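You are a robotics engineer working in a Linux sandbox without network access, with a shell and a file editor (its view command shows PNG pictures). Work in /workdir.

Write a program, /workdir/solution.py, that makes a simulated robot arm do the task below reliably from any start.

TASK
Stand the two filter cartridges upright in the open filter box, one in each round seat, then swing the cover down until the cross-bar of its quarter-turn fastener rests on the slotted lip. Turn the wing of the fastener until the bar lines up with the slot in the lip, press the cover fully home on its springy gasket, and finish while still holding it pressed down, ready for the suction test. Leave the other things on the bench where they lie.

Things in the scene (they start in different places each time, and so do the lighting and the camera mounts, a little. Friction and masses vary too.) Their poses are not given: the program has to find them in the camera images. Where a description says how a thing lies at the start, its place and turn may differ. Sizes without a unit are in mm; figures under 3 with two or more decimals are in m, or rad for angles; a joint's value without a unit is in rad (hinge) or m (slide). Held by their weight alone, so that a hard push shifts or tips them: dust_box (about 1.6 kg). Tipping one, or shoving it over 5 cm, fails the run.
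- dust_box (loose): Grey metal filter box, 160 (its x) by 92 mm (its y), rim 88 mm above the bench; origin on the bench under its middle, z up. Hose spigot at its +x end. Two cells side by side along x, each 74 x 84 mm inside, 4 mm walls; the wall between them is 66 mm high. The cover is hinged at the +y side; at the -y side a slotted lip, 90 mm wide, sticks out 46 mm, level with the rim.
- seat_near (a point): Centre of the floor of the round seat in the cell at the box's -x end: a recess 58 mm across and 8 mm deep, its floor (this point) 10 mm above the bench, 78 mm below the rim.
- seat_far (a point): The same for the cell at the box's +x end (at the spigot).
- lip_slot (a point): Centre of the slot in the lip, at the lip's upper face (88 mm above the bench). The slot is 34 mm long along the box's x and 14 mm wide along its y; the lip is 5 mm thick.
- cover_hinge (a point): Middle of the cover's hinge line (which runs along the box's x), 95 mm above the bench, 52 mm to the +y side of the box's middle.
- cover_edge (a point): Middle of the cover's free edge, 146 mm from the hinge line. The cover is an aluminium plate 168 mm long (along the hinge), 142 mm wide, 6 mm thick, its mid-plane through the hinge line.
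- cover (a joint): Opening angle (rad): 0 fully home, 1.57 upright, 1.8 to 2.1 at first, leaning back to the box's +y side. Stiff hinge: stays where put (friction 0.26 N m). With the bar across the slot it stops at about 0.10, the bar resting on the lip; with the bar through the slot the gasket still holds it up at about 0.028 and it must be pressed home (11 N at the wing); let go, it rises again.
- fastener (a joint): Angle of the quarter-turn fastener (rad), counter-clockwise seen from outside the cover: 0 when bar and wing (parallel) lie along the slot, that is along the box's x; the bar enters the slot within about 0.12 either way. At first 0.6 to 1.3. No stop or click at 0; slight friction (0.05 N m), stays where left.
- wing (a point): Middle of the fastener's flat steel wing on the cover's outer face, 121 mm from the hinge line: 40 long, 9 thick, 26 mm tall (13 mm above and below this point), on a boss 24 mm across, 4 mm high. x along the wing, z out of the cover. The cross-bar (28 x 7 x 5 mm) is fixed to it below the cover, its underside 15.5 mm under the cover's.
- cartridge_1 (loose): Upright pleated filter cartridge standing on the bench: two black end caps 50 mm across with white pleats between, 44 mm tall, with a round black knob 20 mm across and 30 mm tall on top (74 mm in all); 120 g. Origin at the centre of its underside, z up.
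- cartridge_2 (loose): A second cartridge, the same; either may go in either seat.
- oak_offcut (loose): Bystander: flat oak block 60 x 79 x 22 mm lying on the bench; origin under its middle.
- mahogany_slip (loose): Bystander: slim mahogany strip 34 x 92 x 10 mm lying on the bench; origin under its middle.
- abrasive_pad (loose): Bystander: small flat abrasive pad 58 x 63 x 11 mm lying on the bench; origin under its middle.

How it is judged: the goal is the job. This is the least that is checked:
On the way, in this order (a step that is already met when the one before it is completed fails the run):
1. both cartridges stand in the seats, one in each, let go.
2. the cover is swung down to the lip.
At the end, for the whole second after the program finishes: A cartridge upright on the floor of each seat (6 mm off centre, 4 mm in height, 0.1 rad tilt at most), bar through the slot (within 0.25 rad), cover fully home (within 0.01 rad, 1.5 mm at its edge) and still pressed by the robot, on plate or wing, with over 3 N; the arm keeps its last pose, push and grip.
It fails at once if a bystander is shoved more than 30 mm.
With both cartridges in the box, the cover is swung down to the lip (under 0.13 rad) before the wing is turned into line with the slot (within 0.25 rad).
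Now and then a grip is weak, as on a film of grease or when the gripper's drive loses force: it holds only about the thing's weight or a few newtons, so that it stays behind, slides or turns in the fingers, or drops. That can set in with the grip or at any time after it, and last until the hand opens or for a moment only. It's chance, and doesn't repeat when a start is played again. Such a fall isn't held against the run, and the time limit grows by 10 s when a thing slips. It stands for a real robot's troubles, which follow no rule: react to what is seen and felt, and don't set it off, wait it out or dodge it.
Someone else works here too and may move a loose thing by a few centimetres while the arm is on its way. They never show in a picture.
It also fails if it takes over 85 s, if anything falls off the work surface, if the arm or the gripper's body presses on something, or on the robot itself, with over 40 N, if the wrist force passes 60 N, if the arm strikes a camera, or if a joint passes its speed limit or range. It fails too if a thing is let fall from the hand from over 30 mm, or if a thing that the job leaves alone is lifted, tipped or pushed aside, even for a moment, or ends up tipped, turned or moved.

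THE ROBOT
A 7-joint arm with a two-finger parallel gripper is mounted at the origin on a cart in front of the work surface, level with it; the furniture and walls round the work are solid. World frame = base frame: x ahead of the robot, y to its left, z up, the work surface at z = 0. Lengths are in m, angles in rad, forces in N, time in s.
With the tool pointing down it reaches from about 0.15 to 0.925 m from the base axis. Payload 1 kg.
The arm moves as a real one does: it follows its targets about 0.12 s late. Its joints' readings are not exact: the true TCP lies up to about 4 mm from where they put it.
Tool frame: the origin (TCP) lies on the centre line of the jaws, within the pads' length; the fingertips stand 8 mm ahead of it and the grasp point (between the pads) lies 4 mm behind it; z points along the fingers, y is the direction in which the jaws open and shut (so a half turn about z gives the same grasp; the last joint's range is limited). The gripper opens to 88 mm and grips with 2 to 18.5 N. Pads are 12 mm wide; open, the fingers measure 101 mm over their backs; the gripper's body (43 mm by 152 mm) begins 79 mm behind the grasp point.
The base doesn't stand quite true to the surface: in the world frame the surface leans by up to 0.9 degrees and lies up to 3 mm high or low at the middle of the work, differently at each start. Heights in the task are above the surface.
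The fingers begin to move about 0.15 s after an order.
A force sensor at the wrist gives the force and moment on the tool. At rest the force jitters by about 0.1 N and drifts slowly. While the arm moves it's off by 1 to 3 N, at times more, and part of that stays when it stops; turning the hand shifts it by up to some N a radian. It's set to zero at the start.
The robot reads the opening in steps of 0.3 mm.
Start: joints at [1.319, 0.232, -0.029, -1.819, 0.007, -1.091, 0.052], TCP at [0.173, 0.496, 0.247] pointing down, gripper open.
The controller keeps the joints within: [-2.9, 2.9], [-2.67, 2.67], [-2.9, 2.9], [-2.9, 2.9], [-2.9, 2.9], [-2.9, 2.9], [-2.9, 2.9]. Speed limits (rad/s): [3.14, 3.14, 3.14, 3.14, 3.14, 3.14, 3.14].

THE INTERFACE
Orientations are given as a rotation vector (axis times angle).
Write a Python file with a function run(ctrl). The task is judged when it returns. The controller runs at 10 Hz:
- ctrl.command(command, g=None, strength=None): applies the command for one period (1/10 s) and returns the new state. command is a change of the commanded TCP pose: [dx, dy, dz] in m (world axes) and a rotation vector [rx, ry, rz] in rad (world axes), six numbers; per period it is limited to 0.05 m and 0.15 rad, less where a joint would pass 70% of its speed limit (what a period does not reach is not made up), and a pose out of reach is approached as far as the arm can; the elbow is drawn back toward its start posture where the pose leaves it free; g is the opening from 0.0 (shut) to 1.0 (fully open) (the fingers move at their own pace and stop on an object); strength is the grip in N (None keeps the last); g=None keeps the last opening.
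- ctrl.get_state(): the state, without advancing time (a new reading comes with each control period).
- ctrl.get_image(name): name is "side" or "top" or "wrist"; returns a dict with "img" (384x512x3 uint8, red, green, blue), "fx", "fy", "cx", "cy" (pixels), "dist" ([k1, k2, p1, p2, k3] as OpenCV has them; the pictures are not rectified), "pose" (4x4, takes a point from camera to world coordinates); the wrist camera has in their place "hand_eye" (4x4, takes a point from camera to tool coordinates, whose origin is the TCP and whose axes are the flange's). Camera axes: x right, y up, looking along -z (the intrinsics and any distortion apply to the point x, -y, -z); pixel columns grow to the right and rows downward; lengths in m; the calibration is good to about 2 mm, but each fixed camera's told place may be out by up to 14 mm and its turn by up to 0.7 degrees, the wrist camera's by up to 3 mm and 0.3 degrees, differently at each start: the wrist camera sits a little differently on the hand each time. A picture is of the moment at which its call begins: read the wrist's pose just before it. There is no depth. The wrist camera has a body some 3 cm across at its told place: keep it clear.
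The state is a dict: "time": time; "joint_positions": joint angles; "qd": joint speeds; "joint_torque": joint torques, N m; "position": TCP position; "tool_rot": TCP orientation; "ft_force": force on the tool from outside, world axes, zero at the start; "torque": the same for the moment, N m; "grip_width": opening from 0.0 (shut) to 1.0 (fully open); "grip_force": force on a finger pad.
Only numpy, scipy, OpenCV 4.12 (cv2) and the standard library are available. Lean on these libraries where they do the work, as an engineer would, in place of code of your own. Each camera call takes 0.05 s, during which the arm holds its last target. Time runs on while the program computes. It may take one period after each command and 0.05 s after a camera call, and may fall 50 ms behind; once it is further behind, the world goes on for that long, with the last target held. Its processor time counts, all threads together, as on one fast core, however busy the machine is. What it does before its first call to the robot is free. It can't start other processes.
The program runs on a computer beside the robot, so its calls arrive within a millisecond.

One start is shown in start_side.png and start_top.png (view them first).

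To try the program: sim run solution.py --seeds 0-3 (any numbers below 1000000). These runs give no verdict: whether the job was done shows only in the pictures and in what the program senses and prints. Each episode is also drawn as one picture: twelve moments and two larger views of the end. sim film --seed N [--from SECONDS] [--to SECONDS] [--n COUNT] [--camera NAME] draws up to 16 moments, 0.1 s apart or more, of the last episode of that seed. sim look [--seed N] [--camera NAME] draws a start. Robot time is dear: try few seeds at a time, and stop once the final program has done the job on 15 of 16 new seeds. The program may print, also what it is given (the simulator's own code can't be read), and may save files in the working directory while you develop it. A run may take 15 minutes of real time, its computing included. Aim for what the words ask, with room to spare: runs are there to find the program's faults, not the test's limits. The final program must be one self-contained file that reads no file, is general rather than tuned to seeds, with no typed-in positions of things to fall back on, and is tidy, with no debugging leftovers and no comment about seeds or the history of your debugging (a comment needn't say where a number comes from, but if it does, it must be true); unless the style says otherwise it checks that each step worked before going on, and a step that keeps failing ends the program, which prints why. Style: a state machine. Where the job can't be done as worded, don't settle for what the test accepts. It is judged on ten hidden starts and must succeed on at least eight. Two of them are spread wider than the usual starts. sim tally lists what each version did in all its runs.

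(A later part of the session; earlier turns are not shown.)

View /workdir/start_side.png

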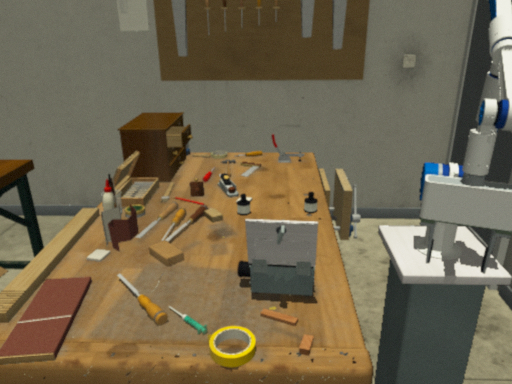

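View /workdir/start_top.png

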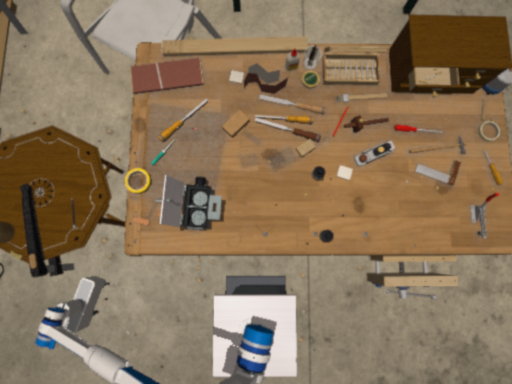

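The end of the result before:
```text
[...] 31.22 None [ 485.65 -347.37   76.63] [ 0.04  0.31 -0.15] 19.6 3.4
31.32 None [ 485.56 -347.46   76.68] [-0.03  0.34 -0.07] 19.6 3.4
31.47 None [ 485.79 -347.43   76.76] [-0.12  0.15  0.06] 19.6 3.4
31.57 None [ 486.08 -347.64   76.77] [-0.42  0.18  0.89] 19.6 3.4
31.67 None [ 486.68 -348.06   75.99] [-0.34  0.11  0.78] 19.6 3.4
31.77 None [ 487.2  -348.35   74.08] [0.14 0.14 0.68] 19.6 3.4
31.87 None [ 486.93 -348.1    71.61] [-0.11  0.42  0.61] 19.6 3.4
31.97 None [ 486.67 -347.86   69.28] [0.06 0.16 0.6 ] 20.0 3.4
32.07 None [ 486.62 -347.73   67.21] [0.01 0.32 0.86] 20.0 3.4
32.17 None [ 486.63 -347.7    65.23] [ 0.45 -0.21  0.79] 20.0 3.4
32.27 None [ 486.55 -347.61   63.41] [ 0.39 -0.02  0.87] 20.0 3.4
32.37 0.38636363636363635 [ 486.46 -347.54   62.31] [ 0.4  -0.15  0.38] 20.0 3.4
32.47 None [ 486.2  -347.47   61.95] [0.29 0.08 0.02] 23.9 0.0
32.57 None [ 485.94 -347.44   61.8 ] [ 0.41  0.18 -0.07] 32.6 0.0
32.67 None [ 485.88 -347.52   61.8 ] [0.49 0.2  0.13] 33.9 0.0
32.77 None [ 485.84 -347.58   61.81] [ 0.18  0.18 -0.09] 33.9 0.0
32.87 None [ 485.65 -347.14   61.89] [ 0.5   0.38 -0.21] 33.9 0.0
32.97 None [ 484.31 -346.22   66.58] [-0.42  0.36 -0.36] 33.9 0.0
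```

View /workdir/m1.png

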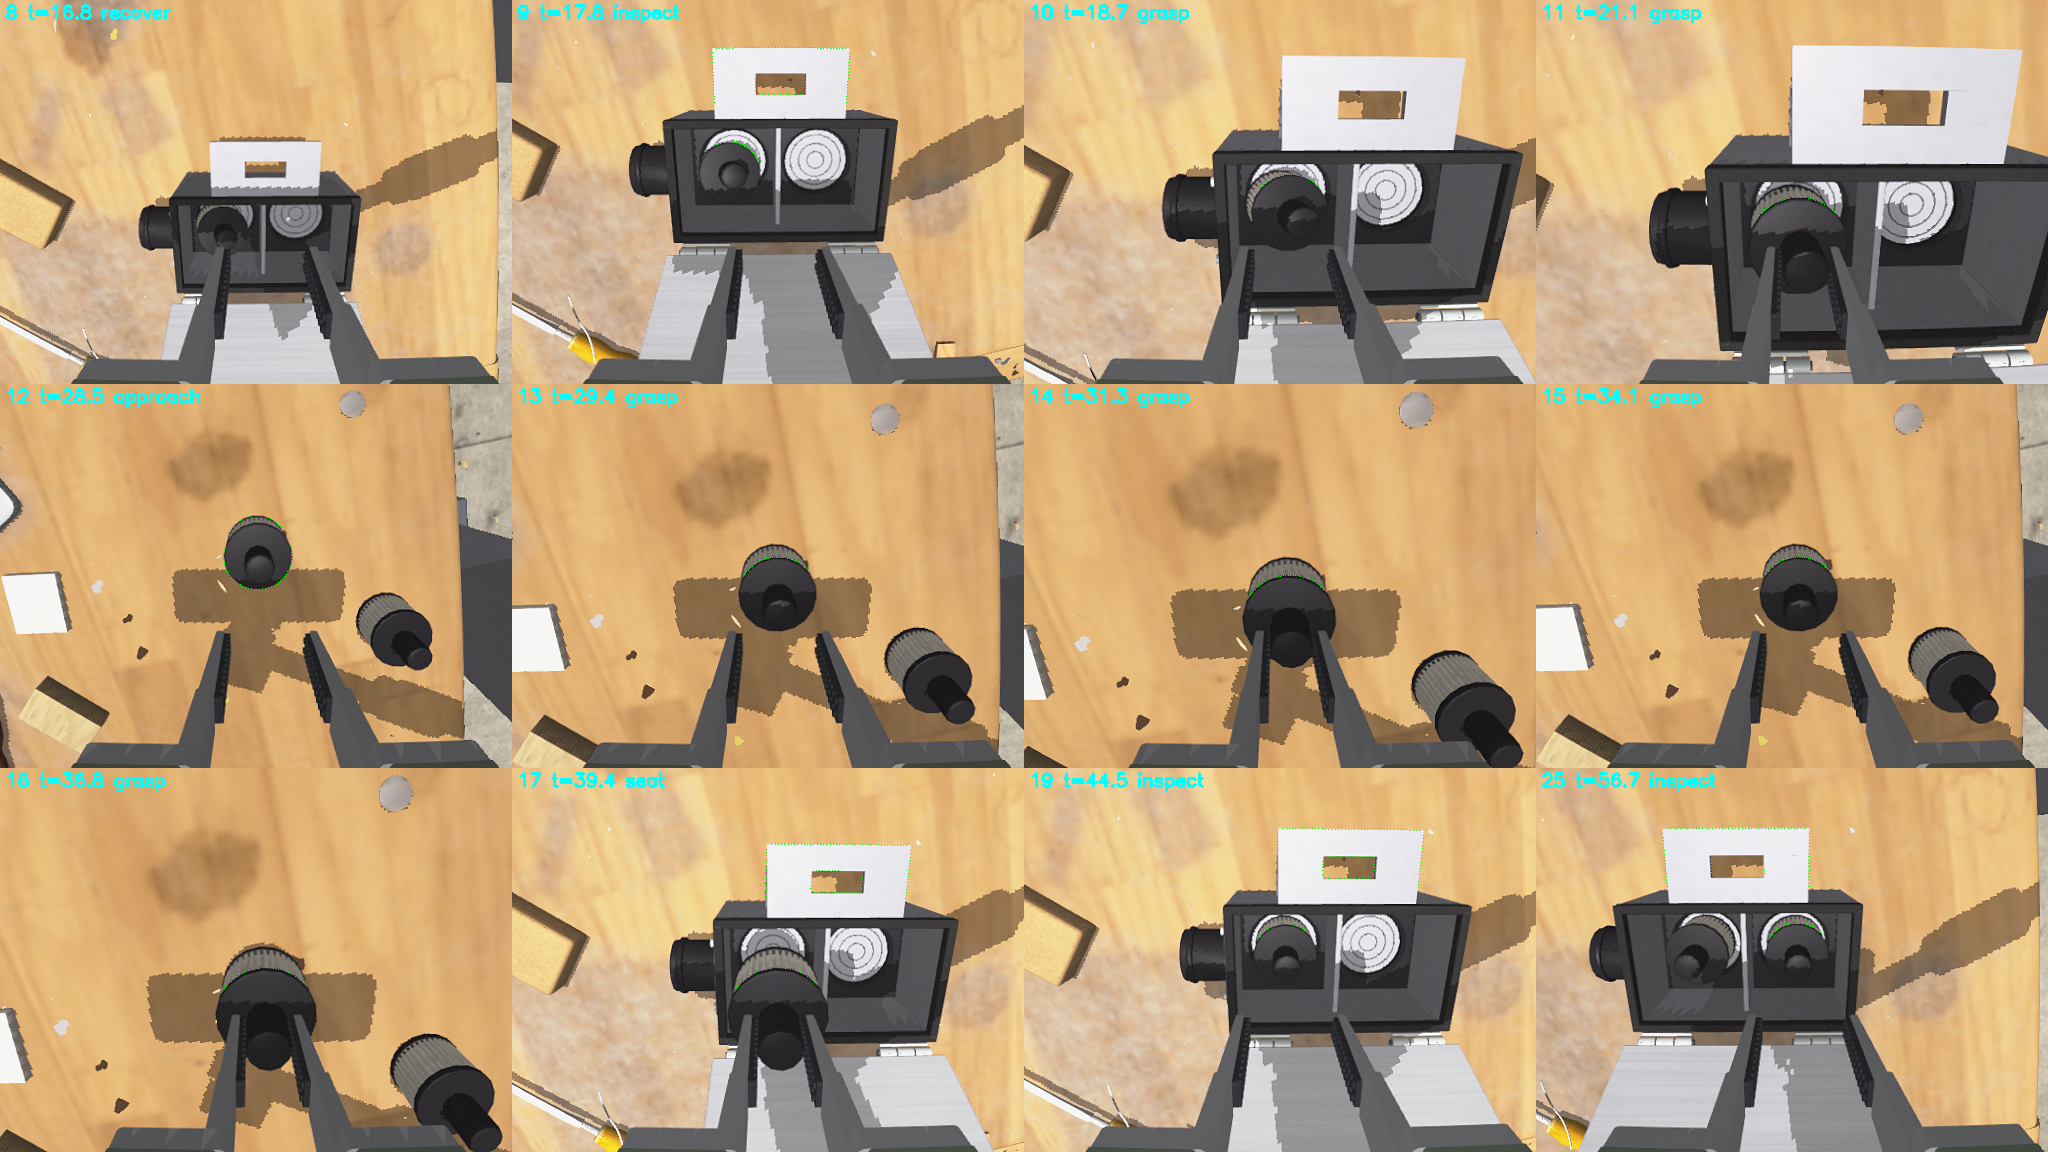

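```bash
cd /workdir; sed -n 1,42p solution.py; sed -n '/^class Job/,$p' solution.py
```

```text
"""Seat two filter cartridges in the filter box, lower its cover, line up the fastener, press home.

The top camera finds things roughly; the wrist camera fits their known edges just before each
use. The job is a state machine whose states check their own result.
"""
import cv2
import numpy as np
from scipy.optimize import least_squares
from scipy.spatial.transform import Rotation as Rot, Slerp

MM = 1e-3
DT = 0.1
UP = np.array([0.0, 0.0, 1.0])

# Sizes in mm, each in its own thing's frame.
RIM_Z = 88
SEAT_X, SEAT_Z = 39, 10
SLOT_Y = -69
HINGE_Y, HINGE_Z = 52, 95
WING_R, WING_Z = 121, 20    # middle of the wing, from the hinge line and from the cover's mid-plane
CAP_R, CAP_Z = 25, 44
COLLAR_Z = 38               # where the pleats meet the top cap
KNOB_R, KNOB_Z = 10, 74
JAW, TIP = 88, 8            # full opening; fingertips ahead of the TCP
ON_LIP = 0.10               # rad, the cover with the bar resting on the lip

# Choices, in mm unless marked.
NARROW = 34                 # opening at which the fingers stay within a cartridge's outline
GRASP_Z = 58                # TCP above the underside of a held cartridge
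LYING_GRASP_Z = 65          # the same for one picked up from its side
CARRY_Z = 172               # TCP height at which a held cartridge clears the rim, even if it slides
OVER_Z = 295                # TCP height at which the fingers clear the open cover
PRESS_Y = -40               # pressing here, inside the box's footprint, cannot tip it
GRIP = 18.5                 # N
PRESS = 22.0                # N; 11 N at the wing equals 14.5 N at PRESS_Y
LEVEL = (0.01, 0.01, 1e-5)  # m; the freedom given to a fit whose height is known


class Stop(Exception):
    """The job cannot go on."""


class Job:
    """The state machine: each state is a method that returns the next state."""

    def __init__(self, ctrl):
        self.robot = Robot(ctrl)
        self.home = self.robot.position     # out of the top camera's way
        self.failures = {}
        self.background = None              # greyness of the work area without the cartridges
        self.box = None                     # x, y, z, yaw
        self.seats = [SEAT_X, -SEAT_X]      # box x of the seats still empty
        self.spots = []                     # where cartridges seem to be
        self.blanks = []                    # spots where a close look found none
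        self.cartridge = None               # underside centre of the one being fetched
        self.free_place = None              # where a cartridge last stood on the bench
        self.hang = None                    # underside centre of the held one, from the TCP
        self.felt_floor = False             # the one just let go was felt to reach its seat's floor
        self.lip_height = None              # TCP height with the fingertips on the lowered cover
        self.cover = None                   # pose of the lowered cover
        self.wing = None                    # the fastener's angle as last seen
        self.wing_view = 0.95               # the hand's heading on the box for looking at the wing

    def run(self):
        state = self.find_box
        while state is not None:
            state = state()

    # Helpers.

    def retry(self, state, why, limit=3):
        self.failures[why] = self.failures.get(why, 0) + 1
        if self.failures[why] > limit:
            raise Stop(why)
        print(f'{why}; trying again')
        return state

    def on_box(self, *mm):
        return apply(box_pose(self.box), vec(*mm))

    def in_box(self, p):
        return unapply(box_pose(self.box), p) / MM

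    def facing_cover(self):
        """Jaws along the hinge, camera on the lip's side."""
        return down(self.box[3] - np.pi / 2)

    def travel(self, goal, r, opening=None):
        """Go somewhere, over the open cover if either end of the way lies behind it."""
        start = self.robot.p
        behind = self.in_box([start, goal])[:, 1].max() > 30
        height = max(start[2], goal[2], self.box[2] + OVER_Z * MM * behind)
        self.robot.go(at_height(start, height), at_height(goal, height), goal, r=r, opening=opening, speed=0.42)

    def update_box(self, view):
        box = fit_box(view, self.box)
        if box is not None:
            self.box = box
        return box is not None

    def off_box(self, cells):
        x, y, _ = np.moveaxis(self.in_box(cells), -1, 0)
        return ~(((x > -100) & (x < 125) & (y > -62) & (y < 150)) | ((abs(x) < 50) & (abs(y) < 97)))

    def list_spots(self, view):
        step = 3 * MM
        cells = work_area(step, 0.035)
        allowed = self.off_box(cells) & (np.linalg.norm(cells, axis=2) < 0.86)
        allowed &= sum(np.linalg.norm(cells - blank, axis=2) < 0.03 for blank in self.blanks) < 2
        self.spots = cartridge_spots(view, cells, step, allowed, self.background)[:len(self.seats)]
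        if self.background is None:
            self.background = greyness(view, cells)
            for spot in self.spots:
                self.background[np.linalg.norm(cells - spot, axis=2) < 0.045] = 0

    def slide_in_hand(self, view):
        """Measure how the cartridge hangs. Returns how far (m) it has slid, or None if it is gone."""
        tcp = self.robot.position
        places = tcp + self.hang + np.outer(np.arange(-30, 7, 0.5) * MM, UP)
        sideways = np.outer([-1.5, 0, 1.5], self.robot.rotation.apply(vec(0, 1, 0)))
        seen = fit_collar(view, places[:, None] + sideways, (0.0005, 0.0005, 0.02))
        if seen is None or not self.holding():
            return None
        slide, self.hang = self.hang[2] - (seen - tcp)[2], seen - tcp
        return slide

    def holding(self):
        return self.robot.opening > 2 * KNOB_R - 3

    # Finding things.

    def find_box(self):
        view = self.robot.top_view()
        self.box = search_box(view)
        if self.box is None:
            return self.retry(self.find_box, 'the box is not to be seen')
        self.list_spots(view)
        return self.calibrate

    def calibrate(self):
        """See the lip from two turns of the hand: the two results differ by the camera's offset."""
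        robot, slots, turns = self.robot, [], []
        for heading in (0.7, -np.pi / 2):
            r = down(self.box[3] + heading)
            self.travel(self.on_box(0, SLOT_Y - 15, 190) - r.apply(vec(75, 0, 0)), r)
            if not self.update_box(robot.wrist_view()):
                self.travel(self.home, down(0))
                return self.retry(self.find_box, 'the lip is not where the box seemed to be')
            slots.append(self.on_box(0, SLOT_Y, RIM_Z)[:2])
            turns.append(robot.rotation.as_matrix()[:2, :2])
        shift = np.linalg.solve(turns[0] - turns[1], slots[1] - slots[0])
        if np.linalg.norm(shift) > 6 * MM:
            return self.retry(self.calibrate, 'the box moved between two looks')
        robot.eye_shift[:2] += shift
        self.box[:2] += turns[1] @ shift
        return self.approach

    def survey(self):
        """Look the whole bench over for the cartridges still wanted."""
        self.travel(self.home, down(0))
        self.list_spots(self.robot.top_view())
        return self.approach

    def approach(self):
        """Look closely at the next spot."""
        if not self.spots:
            return self.retry(self.survey, 'no cartridge is to be seen')
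        spot, r = self.spots.pop(0), self.facing_cover()
        self.travel(at_height(spot, self.box[2] + 0.15) - r.apply(vec(20, 0, 0)), r, NARROW)
        view, step = self.robot.wrist_view(), 2 * MM
        cells = grid(at_height(spot, self.box[2] + 0.035), 0.1, step)
        near = cartridge_spots(view, cells, step, self.off_box(cells))
        for guess in sorted(near, key=lambda p: np.linalg.norm(p - spot)):
            found = fit_upright(view, at_height(guess, self.box[2]))
            if found is not None:
                self.cartridge = self.free_place = found
                return self.grasp
        lying = find_lying(view, at_height(spot, self.box[2]))
        if lying is not None and self.free_place is not None:
            self.cartridge = at_height(lying[0], self.box[2])
            return self.stand_up
        self.blanks.append(spot)
        return self.approach

    # Cartridges.

    def grasp(self):
        """Take a last look, grip the knob and make sure that the cartridge comes along."""
        robot, r = self.robot, self.facing_cover()
        self.travel(self.cartridge + vec(0, 0, 110), r, NARROW)
        base = fit_collar(robot.wrist_view(), grid(self.cartridge, 6 * MM, MM), LEVEL)
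        if base is None:
            return self.look_again('the cartridge is no longer where it was seen')
        self.cartridge = base
        robot.trim(base + vec(0, 0, 110), r)
        if not robot.enter(base + vec(0, 0, GRASP_Z), speed=0.12):
            return self.look_again('the fingers met something on the way to the knob')
        robot.fingers(0)
        self.hang = base - robot.position
        gripped_at = robot.p
        if self.holding():
            robot.go(gripped_at + vec(0, 0, 15), speed=0.1)
            slide = self.slide_in_hand(robot.wrist_view())
            if slide is not None and slide < 4 * MM and robot.state['grip_force'] > GRIP / 2:
                in_cell = not self.off_box(base) and self.in_box(base)[2] < RIM_Z / 2
                return self.set_down if in_cell else self.carry
            if self.holding():
                robot.touch(15 * MM, 2.5, speed=0.02)
        robot.fingers(NARROW)
        robot.go(gripped_at + vec(0, 0, 55))
        return self.retry(self.grasp, 'the grip did not hold')

    def look_again(self, why):
        if not self.off_box(self.cartridge):
            return self.retry(self.recover, why)
        self.spots.insert(0, self.cartridge)
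        return self.retry(self.approach, why)

    def carry(self):
        robot, over = self.robot, self.on_box(self.seats[0], -8, CARRY_Z)
        height = max(over[2], robot.p[2])
        if not robot.move(at_height(robot.p, height), at_height(over, height), over,
                          until=lambda: not self.holding()):
            return self.retry(self.recover, 'the cartridge dropped')
        robot.settle()
        return self.seat

    def seat(self):
        """Lower the cartridge until it stands on the seat's floor, and let go."""
        robot = self.robot
        view = robot.wrist_view()
        if self.slide_in_hand(view) is None and not self.holding():
            return self.retry(self.recover, 'the cartridge dropped')
        if not self.update_box(view):
            robot.go(robot.p + vec(0, 0, 15))
            return self.retry(self.seat, 'the lip is not to be seen')
        r, floor = self.facing_cover(), self.on_box(self.seats[0], 0, SEAT_Z)
        goal = floor - self.hang
        robot.go(at_height(goal, robot.p[2] - 5 * MM), r=r, speed=0.15)
        # The quick part ends high enough that shut fingers cannot ram a cartridge that has dropped.
        if not robot.enter(goal + vec(0, 0, 22), speed=0.16):
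            return self.retry(self.seat, 'the cartridge met something on the way into the box')
        self.slide_in_hand(robot.wrist_view())
        goal = floor - self.hang
        for nudge in ((0, 0), (0, 3), (0, -3), (3, 0), (-3, 0)):
            if not self.holding():
                return self.retry(self.recover, 'the cartridge dropped')
            robot.go(goal + vec(*nudge, 13), r=r, speed=0.1)
            robot.trim(goal + vec(*nudge, 13), r)
            touched = robot.touch(25 * MM, 2.5)
            # On the seat's edge it would stand 8 mm higher.
            if touched and self.holding() and robot.position[2] - goal[2] < 5 * MM:
                self.felt_floor = True
                robot.fingers(NARROW + 4)
                robot.go(at_height(robot.p, self.box[2] + CARRY_Z * MM), speed=0.25)
                return self.inspect
        return self.retry(self.set_down, 'the cartridge does not go into its seat', limit=1)

    def set_down(self):
        """Take a cartridge that may be askew out of the box, and stand it on the bench to start afresh."""
        robot, stand = self.robot, self.free_place - self.hang
        height = self.box[2] + CARRY_Z * MM
        robot.go(at_height(robot.p, height), speed=0.15)
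        robot.go(at_height(stand, height))
        if not (self.holding() and robot.enter(stand + vec(0, 0, 22), speed=0.16)):
            return self.retry(self.recover, 'the cartridge dropped')
        robot.touch(40 * MM, 2.5, speed=0.02)
        robot.fingers(NARROW + 10)
        self.spots.insert(0, self.free_place)
        return self.approach

    def recover(self):
        """After a drop, see whether the cartridge stands on the lip before looking into the box."""
        robot, r = self.robot, self.facing_cover()
        robot.fingers(NARROW)
        robot.settle()
        self.travel(self.on_box(0, SLOT_Y, 225), r)
        view = robot.wrist_view()
        for x in (0, 30, -30):
            base = fit_collar(view, grid(self.on_box(x, SLOT_Y, RIM_Z), 25 * MM, MM), LEVEL)
            if base is not None:
                self.cartridge = base
                return self.grasp
        self.travel(self.on_box(0, 0, 190), r)
        return self.inspect

    def inspect(self):
        """See where the cartridge has ended up.

        One that leans on a seat's edge looks much like a seated one, so only a cartridge that was
        felt to reach the floor counts as seated.
        """
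        view = self.robot.wrist_view()
        self.update_box(view)
        for x in self.seats:
            floor = self.on_box(x, 0, SEAT_Z)
            base = fit_collar(view, grid(floor, 16 * MM, MM), LEVEL)
            if base is None:
                continue
            felt, self.felt_floor = self.felt_floor, False
            if felt and np.linalg.norm(base - floor) < 5 * MM:
                self.seats.remove(x)
                return self.approach if self.seats else self.close_cover
            self.cartridge = base + vec(0, 0, 5)
            return self.retry(self.grasp, 'the cartridge may be leaning in its cell')
        return self.retry(self.recover if self.felt_floor else self.survey, 'the cartridge is not in the box')

    def stand_up(self):
        """Grip a fallen cartridge aslant by its knob, turn it upright and set it on the bench."""
        robot, r, facing = self.robot, self.facing_cover(), self.box[3] - np.pi / 2
        self.travel(self.cartridge + vec(0, 0, 150) - r.apply(vec(70, 0, 0)), r, NARROW)
        lying = find_lying(robot.wrist_view(), self.cartridge)
        if lying is None:
            return self.retry(self.survey, 'the fallen cartridge has rolled away')
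        knob, heading = lying
        outward = np.arctan2(knob[1], knob[0])
        # The last joint cannot turn the hand right round; the pads turn the knob the rest of the way.
        heading = outward + np.clip((heading - outward + np.pi) % (2 * np.pi) - np.pi, -2.8, 2.8)
        lean, above = 0.33, at_height(knob, self.box[2] + 0.16)
        r = down(heading, lean)
        before = knob - r.apply(vec(0, 0, 45))
        robot.move((robot.p + above) / 2, r=down((heading + facing) / 2))
        robot.move(above, r=r)
        robot.go(before, r=r)
        robot.trim(before, r)
        if robot.enter(knob, speed=0.08):
            robot.fingers(0)
        robot.go(above, speed=0.25)
        if self.holding():
            stand = self.free_place + vec(0, 0, LYING_GRASP_Z)
            across = np.arctan2(stand[1], stand[0]) + np.pi / 2
            above = at_height(stand, above[2])
            robot.move((robot.p + above) / 2, r=down((heading + across) / 2))
            heading, r = across, down(across, lean - np.pi / 2)
            robot.move(above, r=r)
            robot.go(stand + vec(0, 0, 14), r=r, speed=0.2)
            robot.touch(28 * MM, 2.5, speed=0.02)
            robot.fingers(NARROW + 10)
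            robot.move(above, speed=0.2)
        robot.move(above, r=down((heading + facing) / 2), opening=NARROW)
        self.spots.insert(0, at_height(above, 0.035))
        return self.retry(self.approach, 'a cartridge had fallen over', limit=2)

    # Cover.

    def close_cover(self):
        """Push the cover over from behind, a finger on either side of the wing, down to the lip."""
        robot, radius = self.robot, 128
        arc = [self.on_box(0, HINGE_Y - radius * np.cos(a), HINGE_Z + radius * np.sin(a) + TIP)
               for a in np.linspace(2.25, 0.17, 20)]
        self.travel(self.on_box(0, 170, 200), self.facing_cover(), JAW)
        swung = robot.move(*arc, speed=0.13, until=lambda: np.linalg.norm(robot.force) > 9)
        touched = swung and robot.touch(18 * MM, 4, speed=0.01)
        self.lip_height = robot.position[2]
        expected = HINGE_Z + radius * np.sin(ON_LIP) + 3 + TIP
        if touched and abs(self.in_box(robot.position)[2] - expected) < 7:
            robot.move(robot.p + vec(0, 0, 55))
            return self.check_wing
        robot.step(robot.position + vec(0, 0, 5))
        self.travel(self.on_box(0, 0, OVER_Z), self.facing_cover())
        self.update_box(robot.wrist_view())
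        return self.retry(self.close_cover, 'the cover did not come down to the lip', limit=2)

    def check_wing(self):
        """See that the cover is down and how the wing stands."""
        robot = self.robot
        robot.go(self.on_box(0, SLOT_Y, 175), r=down(self.box[3] + self.wing_view), opening=70)
        view = robot.wrist_view()
        x = fit_cover(view, self.box)
        angle = None if x is None else wing_angle(view, cover_pose(x))
        if angle is None:
            self.wing_view = (self.wing_view + 0.55) % 1.4
            return self.retry(self.check_wing, 'the cover or its wing is not to be seen')
        if x[4] > ON_LIP + 0.035:
            return self.retry(self.close_cover, 'the cover did not come down to the lip', limit=2)
        tried = self.wing is not None
        self.box, self.cover, self.wing = x[:4], cover_pose(x), angle
        if abs(angle) < 0.07:
            return self.press
        return self.retry(self.turn_wing, 'the wing is not in line with the slot') if tried else self.turn_wing

    def turn_wing(self):
        robot, tilt = self.robot, Rot.from_matrix(self.cover[:3, :3])
        wing, above = (apply(self.cover, vec(0, -WING_R, z)) for z in (WING_Z, WING_Z + 33))
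        r = tilt * down(self.wing)
        robot.go(above, r=r, opening=NARROW)
        robot.trim(above, r)
        if robot.enter(wing, speed=0.1):
            robot.fingers(0)
            if robot.opening > 5:
                robot.move(wing, r=tilt * down(0), spin=0.9)
                robot.step()
            robot.fingers(NARROW)
            robot.move(above, speed=0.2)
        self.wing_view = 0.0
        return self.check_wing

    def press(self):
        """Press the plate with the shut fingertips until it meets its hard stop, and stay there."""
        robot = self.robot
        robot.go(self.on_box(0, PRESS_Y, 165), self.on_box(0, PRESS_Y, 123), r=down(self.box[3]),
                 opening=0, speed=0.15)
        forces, heights = [], []
        while len(forces) < 60 and not (len(forces) > 4 and np.allclose(forces[-5:], PRESS, atol=3)):
            f = robot.force
            forces.append(f[2])
            heights.append(robot.position[2])
            # Yielding sideways keeps the arm's own flexing from dragging the box.
            robot.step(robot.p + vec(*(0.06 * f[:2]), -np.clip(0.075 * (PRESS - f[2]), -1, 1.5)))
        pressed = abs(forces[-1] - PRESS) < 3
        through = self.lip_height - heights[-1] > 8 * MM
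        firm = heights[np.argmax(np.array(forces) > PRESS - 5)] - heights[-1] < 0.6 * MM
        if pressed and through and firm:
            print(f'Done: the cover is home and held with {forces[-1]:.0f} N')
            return None
        robot.move(robot.p + vec(0, 0, 60), speed=0.15)
        self.wing_view = 0.4
        return self.retry(self.check_wing, 'the cover did not go home', limit=2)


def run(ctrl):
    try:
        Job(ctrl).run()
    except Stop as why:
        print('Stopped:', why)
```

```bash
cd /workdir; python3 - <<'E'
s=open('solution.py').read()
def rep(a,b):
    global s
    assert s.count(a)==1,(s.count(a),a)
    s=s.replace(a,b)
rep('''                in_cell = not self.off_box(base) and self.in_box(base)[2] < RIM_Z / 2
''','''                in_cell = np.all(np.abs(self.in_box(base)) < (80, 46, RIM_Z / 2))
''')
rep('''        robot.go(self.on_box(0, PRESS_Y, 165), self.on_box(0, PRESS_Y, 123), r=down(self.box[3]),
                 opening=0, speed=0.15)
''','''        robot.move(self.on_box(0, PRESS_Y, 165), r=down(self.box[3]), opening=0, speed=0.15)
        robot.fingers(0)
        robot.go(self.on_box(0, PRESS_Y, 123), speed=0.15)
''')
rep('''        self.robot.go(at_height(start, height), at_height(goal, height), goal, r=r, opening=opening, speed=0.42)''','''        self.robot.go(at_height(start, height), at_height(goal, height), goal,
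                      r=r, opening=opening, speed=0.42)''')
rep('''    def off_box(self, cells):
''','''    def off_box(self, cells):
        """Which places are clear of the box with its spigot, its open cover and its lip."""
''')
rep('''    def carry(self):
''','''    def carry(self):
        """Take the cartridge up and over to the next empty seat."""
''')
rep('''    def turn_wing(self):
''','''    def turn_wing(self):
        """Grip the wing square to the sloping cover and turn it into line with the slot."""
''')
open('solution.py','w').write(s)
E
sim run solution.py --seeds 100-105
```

```text
seed 100: ran (46.86 s, 0.31 s of it while the program computed)
  peaks (forces smoothed over 0.04 s; joint_speed as a share of its limit): {'wrist_N': 25.1, 'joint_speed': 0.47}
  printed:
    Done: the cover is home and held with 21 N
seed 101: ran (48.28 s, 0.33 s of it while the program computed)
  peaks (forces smoothed over 0.04 s; joint_speed as a share of its limit): {'wrist_N': 23.32, 'joint_speed': 0.46}
  printed:
    Done: the cover is home and held with 21 N
seed 102: ran (53.76 s, 0.31 s of it while the program computed)
  peaks (forces smoothed over 0.04 s; joint_speed as a share of its limit): {'wrist_N': 25.04, 'joint_speed': 0.47}; upsets: ['cartridge_1 was moved 26 mm at 6.4 s']
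  printed:
    the grip did not hold; trying again
    Done: the cover is home and held with 21 N
seed 103: ran (47.98 s, 0.33 s of it while the program computed)
  peaks (forces smoothed over 0.04 s; joint_speed as a share of its limit): {'wrist_N': 25.15, 'joint_speed': 0.47}; upsets: ['cartridge_1 was moved 18 mm at 6.4 s']
  printed:
    Done: the cover is home and held with 22 N
seed 104: ran (48.35 s, 0.3 s of it while the program computed)
  peaks (forces smoothed over 0.04 s; joint_speed as a share of its limit): {'wrist_N': 24.93, 'joint_speed': 0.46}
  printed:
    Done: the cover is home and held with 21 N
seed 105: ran (47.68 s, 0.33 s of it while the program computed)
  peaks (forces smoothed over 0.04 s; joint_speed as a share of its limit): {'wrist_N': 26.04, 'joint_speed': 0.48}; upsets: ['cartridge_1 was moved 29 mm at 6.1 s']
  printed:
    Done: the cover is home and held with 20 N
seed 100 drawn, picture: /workdir/pics/film_33_100.png
seed 101 drawn, picture: /workdir/pics/film_33_101.png
seed 102 drawn, picture: /workdir/pics/film_33_102.png
seed 103 drawn, picture: /workdir/pics/film_33_103.png
seed 104 drawn, picture: /workdir/pics/film_33_104.png
seed 105 drawn, picture: /workdir/pics/film_33_105.png
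6 run
```

```bash
cd /workdir; sim run solution.py --seeds 106-115
```

```text
seed 106: ran (47.49 s, 0.34 s of it while the program computed)
  peaks (forces smoothed over 0.04 s; joint_speed as a share of its limit): {'wrist_N': 25.42, 'joint_speed': 0.49}
  printed:
    Done: the cover is home and held with 21 N
seed 107: ran (49.83 s, 0.33 s of it while the program computed)
  peaks (forces smoothed over 0.04 s; joint_speed as a share of its limit): {'wrist_N': 26.77, 'joint_speed': 0.49}
  printed:
    the cover or its wing is not to be seen; trying again
    Done: the cover is home and held with 20 N
seed 108: ran (46.27 s, 0.32 s of it while the program computed)
  peaks (forces smoothed over 0.04 s; joint_speed as a share of its limit): {'wrist_N': 25.94, 'joint_speed': 0.49}; upsets: ['cartridge_1 was moved 27 mm at 2.6 s']
  printed:
    Done: the cover is home and held with 22 N
seed 109: ran (49.68 s, 0.33 s of it while the program computed)
  peaks (forces smoothed over 0.04 s; joint_speed as a share of its limit): {'wrist_N': 26.17, 'joint_speed': 0.48}
  printed:
    Done: the cover is home and held with 20 N
seed 110: ran (48.88 s, 0.33 s of it while the program computed)
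  peaks (forces smoothed over 0.04 s; joint_speed as a share of its limit): {'wrist_N': 22.64, 'joint_speed': 0.47}
  printed:
    Done: the cover is home and held with 20 N
seed 111: ran (47.74 s, 0.29 s of it while the program computed)
  peaks (forces smoothed over 0.04 s; joint_speed as a share of its limit): {'wrist_N': 23.68, 'joint_speed': 0.46}
  printed:
    Done: the cover is home and held with 21 N
seed 112: ran (46.86 s, 0.31 s of it while the program computed)
  peaks (forces smoothed over 0.04 s; joint_speed as a share of its limit): {'wrist_N': 23.85, 'joint_speed': 0.44}
  printed:
    Done: the cover is home and held with 21 N
seed 113: ran (51.97 s, 0.32 s of it while the program computed)
  peaks (forces smoothed over 0.04 s; joint_speed as a share of its limit): {'wrist_N': 25.98, 'joint_speed': 0.5}
  printed:
    the grip did not hold; trying again
    Done: the cover is home and held with 22 N
seed 114: ran (48.87 s, 0.32 s of it while the program computed)
  peaks (forces smoothed over 0.04 s; joint_speed as a share of its limit): {'wrist_N': 24.93, 'joint_speed': 0.49}
  printed:
    Done: the cover is home and held with 21 N
seed 115: ran (48.17 s, 0.32 s of it while the program computed)
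  peaks (forces smoothed over 0.04 s; joint_speed as a share of its limit): {'wrist_N': 25.66, 'joint_speed': 0.5}
  printed:
    Done: the cover is home and held with 22 N
seed 106 drawn, picture: /workdir/pics/film_43_106.png
seed 107 drawn, picture: /workdir/pics/film_43_107.png
seed 108 drawn, picture: /workdir/pics/film_43_108.png
seed 109 drawn, picture: /workdir/pics/film_43_109.png
seed 110 drawn, picture: /workdir/pics/film_43_110.png
seed 111 drawn, picture: /workdir/pics/film_43_111.png
seed 112 drawn, picture: /workdir/pics/film_43_112.png
seed 113 drawn, picture: /workdir/pics/film_43_113.png
seed 114 drawn, picture: /workdir/pics/film_43_114.png
seed 115 drawn, picture: /workdir/pics/film_43_115.png
10 run
```

```bash
cd /workdir; declare -A T=([100]=46.86 [101]=48.28 [102]=53.76 [103]=47.98 [104]=48.35 [105]=47.68 [106]=47.49 [107]=48.5 [108]=46.27 [109]=49.68 [110]=48.88 [111]=47.74 [112]=46.86 [113]=51.97 [114]=48.87 [115]=48.17)
for s in $(seq 100 115); do a=$(python3 -c "print(${T[$s]}-19.4)"); b=$(python3 -c "print(${T[$s]}-18.2)"); f=$(sim film --seed $s --from $a --to $b --n 4 --camera wrist | awk '{print $2}'); cp $f dev/d/seat_$s.png; done
python3 - <<'E'
import cv2,glob,numpy as np
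e=[];t=[]
for s in range(100,116):
    im=cv2.imread(glob.glob(f'pics/film_*_{s}.png')[0]);w=cv2.resize(im[675:,:],(640,240),interpolation=cv2.INTER_AREA);cv2.putText(w,str(s),(280,20),0,.7,(0,255,255),2);e.append(w)
    x=cv2.imread(f'dev/d/seat_{s}.png');t.append(x)
print(t[0].shape)
e+= [e[0]*0]*2
cv2.imwrite('m1.png',np.vstack([np.hstack(e[i:i+3]) for i in range(0,18,3)]))
t=[cv2.resize(x,(1000,int(1000*x.shape[0]/x.shape[1])),interpolation=cv2.INTER_AREA) for x in t]
cv2.imwrite('m2.png',np.vstack([np.hstack(t[i:i+2]) for i in range(0,16,2)]))
E
sim tally | tail -8
```

View /workdir/m1.png

View /workdir/m2.png

```text
(900, 1200, 3)
version 21, dev/run_7.py: 1 runs, on seeds 7; peak wrist force 26 N, highest fall 15 mm, largest shift of a thing to be left alone 0 mm
version 22, dev/run_10.py: 1 runs, on seeds 10; peak wrist force 26 N, highest fall 5 mm, largest shift of a thing to be left alone 0 mm
version 23, dev/run_8.py: 1 runs, on seeds 8; peak wrist force 24 N, highest fall 66 mm, largest shift of a thing to be left alone 0 mm
version 24, dev/run_19.py: 1 runs, on seeds 19; peak wrist force 6 N, highest fall 12 mm, largest shift of a thing to be left alone 0 mm
version 25, dev/run_11.py: 1 runs, on seeds 11; peak wrist force 24 N, highest fall 0 mm, largest shift of a thing to be left alone 0 mm
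version 26, dev/run_12.py: 1 runs, on seeds 12; peak wrist force 24 N, highest fall 30 mm, largest shift of a thing to be left alone 0 mm
version 27, dev/run_14.py: 1 runs, on seeds 14; peak wrist force 24 N, highest fall 24 mm, largest shift of a thing to be left alone 0 mm
version 28, solution.py as it stands: 16 runs, on seeds 100-115; peak wrist force 27 N, highest fall 0 mm, largest shift of a thing to be left alone 0 mm
```

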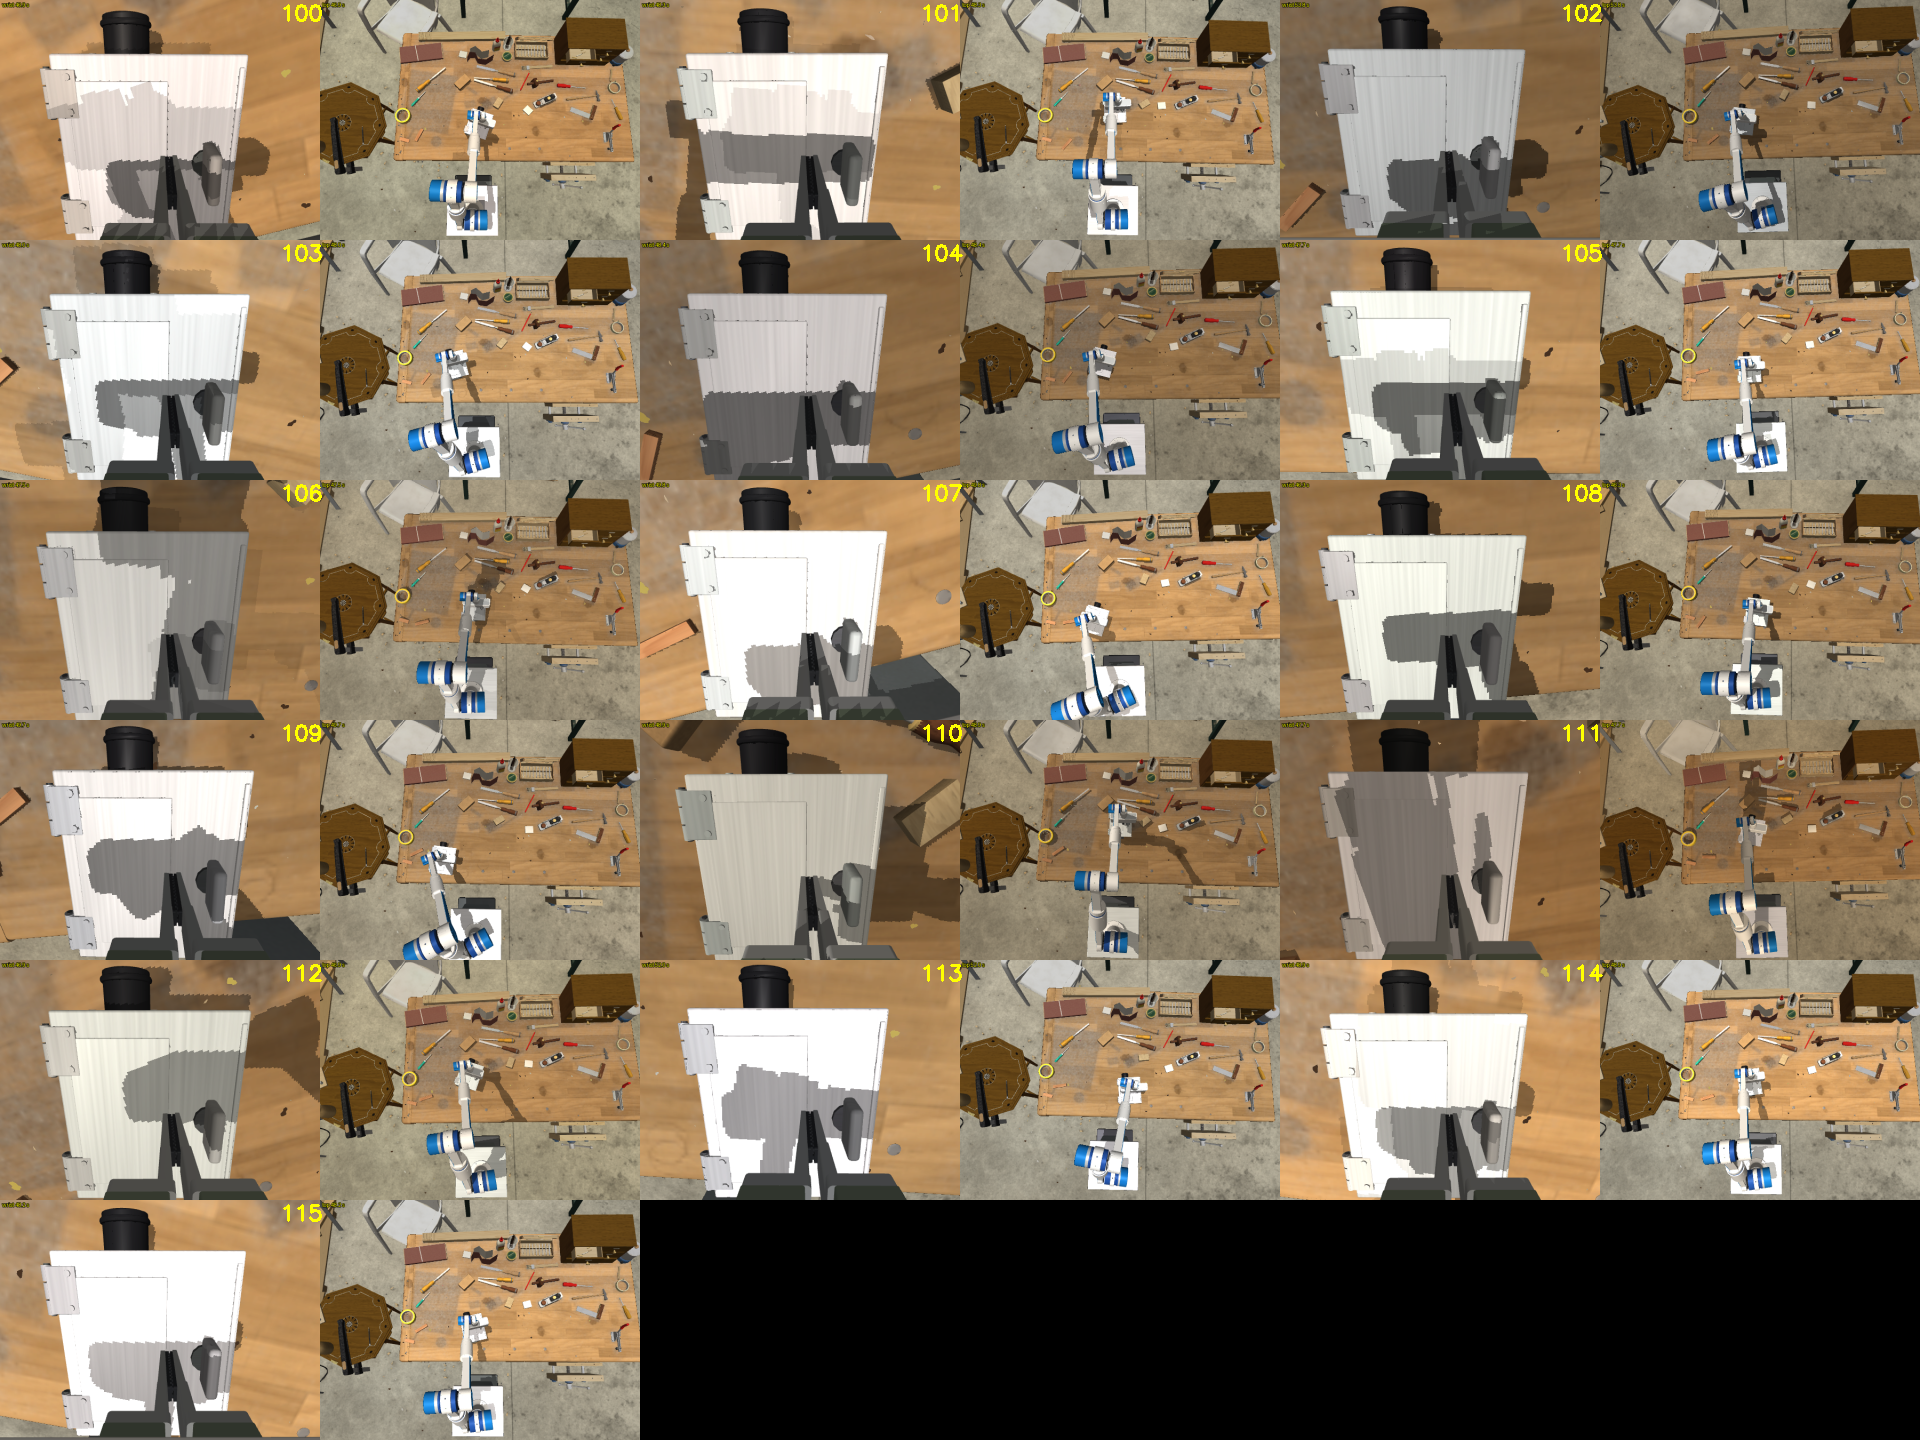

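```text
read_image /workdir/m2.png failed: ret.returncode=1, ret.stderr=b'convert: the picture is 2000x6000 pixels; each side may be at most 4096\n'
```

```bash
cd /workdir; python3 - <<'E'
import cv2,numpy as np
t=[]
for s in range(100,116):
    x=cv2.imread(f'dev/d/seat_{s}.png')[450:,:600];x=cv2.resize(x,(500,375),interpolation=cv2.INTER_AREA);cv2.putText(x,str(s),(430,25),0,.8,(0,255,255),2);t.append(x)
cv2.imwrite('m2.png',np.vstack([np.hstack(t[i:i+4]) for i in range(0,16,4)]))
E
sim tally | head -20
```

View /workdir/m2.png

```text
versions 1-16: 16 runs
version 17, dev/run_4.py: 1 runs, on seeds 4; peak wrist force 26 N, highest fall 86 mm, largest shift of a thing to be left alone 0 mm
version 18, dev/run_5.py: 1 runs, on seeds 5; peak wrist force 26 N, highest fall 14 mm, largest shift of a thing to be left alone 0 mm
version 19, dev/run_7.py: 1 runs, on seeds 7; peak wrist force 10 N, highest fall 7 mm, largest shift of a thing to be left alone 0 mm
version 20, dev/run_10.py: 1 runs, on seeds 10; peak wrist force 26 N, highest fall 2 mm, largest shift of a thing to be left alone 0 mm
version 21, dev/run_7.py: 1 runs, on seeds 7; peak wrist force 26 N, highest fall 15 mm, largest shift of a thing to be left alone 0 mm
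version 22, dev/run_10.py: 1 runs, on seeds 10; peak wrist force 26 N, highest fall 5 mm, largest shift of a thing to be left alone 0 mm
version 23, dev/run_8.py: 1 runs, on seeds 8; peak wrist force 24 N, highest fall 66 mm, largest shift of a thing to be left alone 0 mm
version 24, dev/run_19.py: 1 runs, on seeds 19; peak wrist force 6 N, highest fall 12 mm, largest shift of a thing to be left alone 0 mm
version 25, dev/run_11.py: 1 runs, on seeds 11; peak wrist force 24 N, highest fall 0 mm, largest shift of a thing to be left alone 0 mm
version 26, dev/run_12.py: 1 runs, on seeds 12; peak wrist force 24 N, highest fall 30 mm, largest shift of a thing to be left alone 0 mm
version 27, dev/run_14.py: 1 runs, on seeds 14; peak wrist force 24 N, highest fall 24 mm, largest shift of a thing to be left alone 0 mm
version 28, solution.py as it stands: 16 runs, on seeds 100-115; peak wrist force 27 N, highest fall 0 mm, largest shift of a thing to be left alone 0 mm
```

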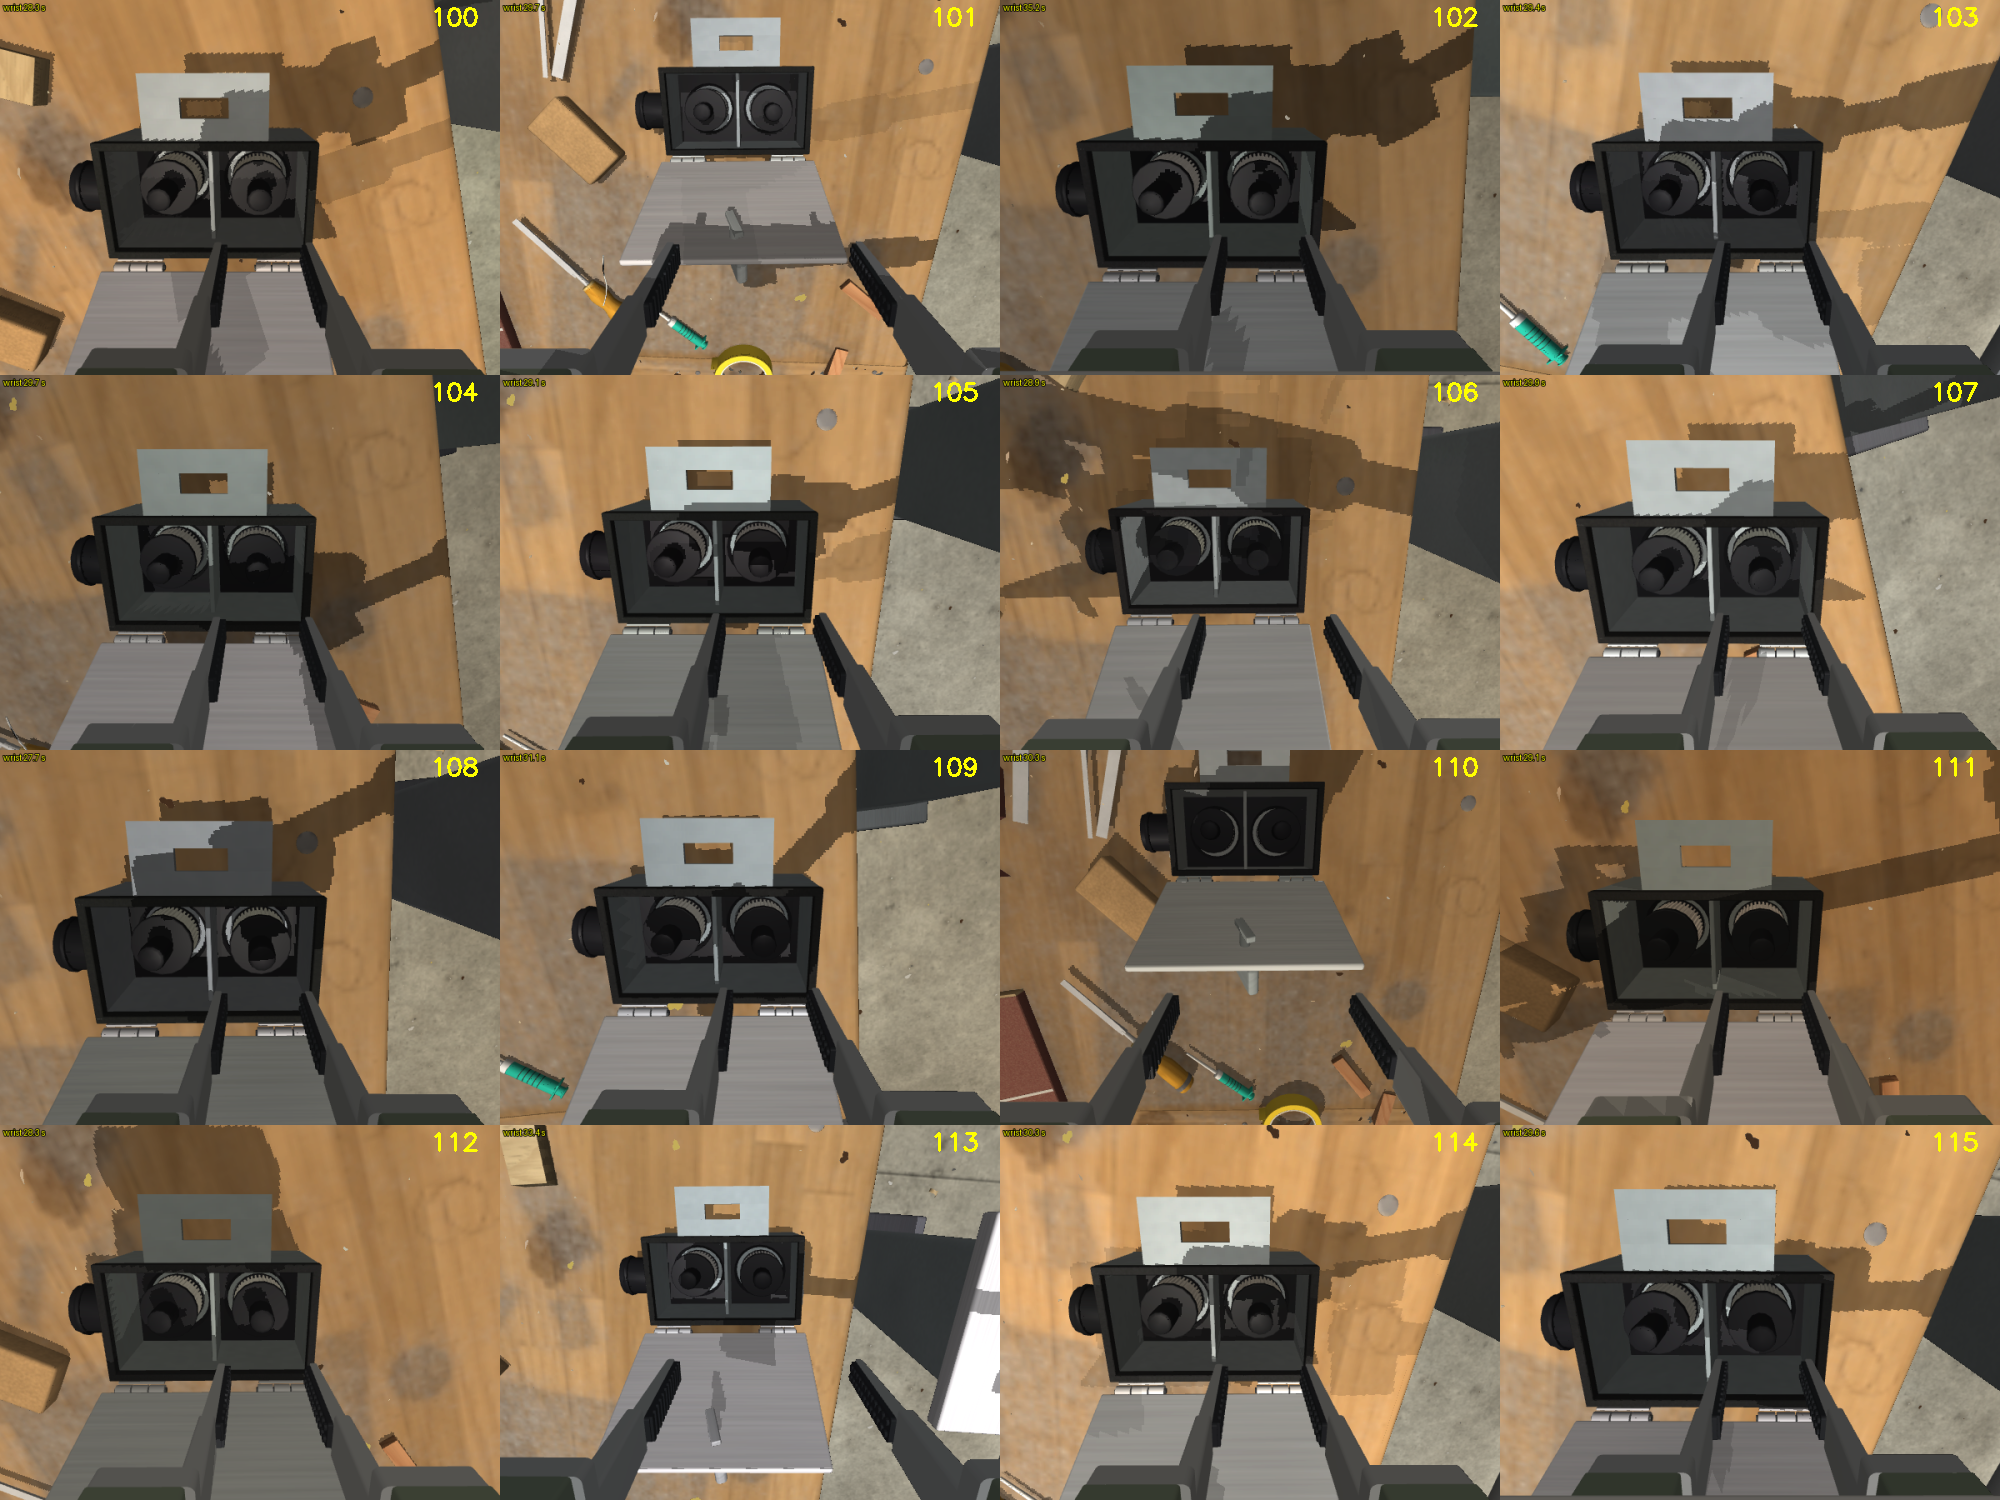

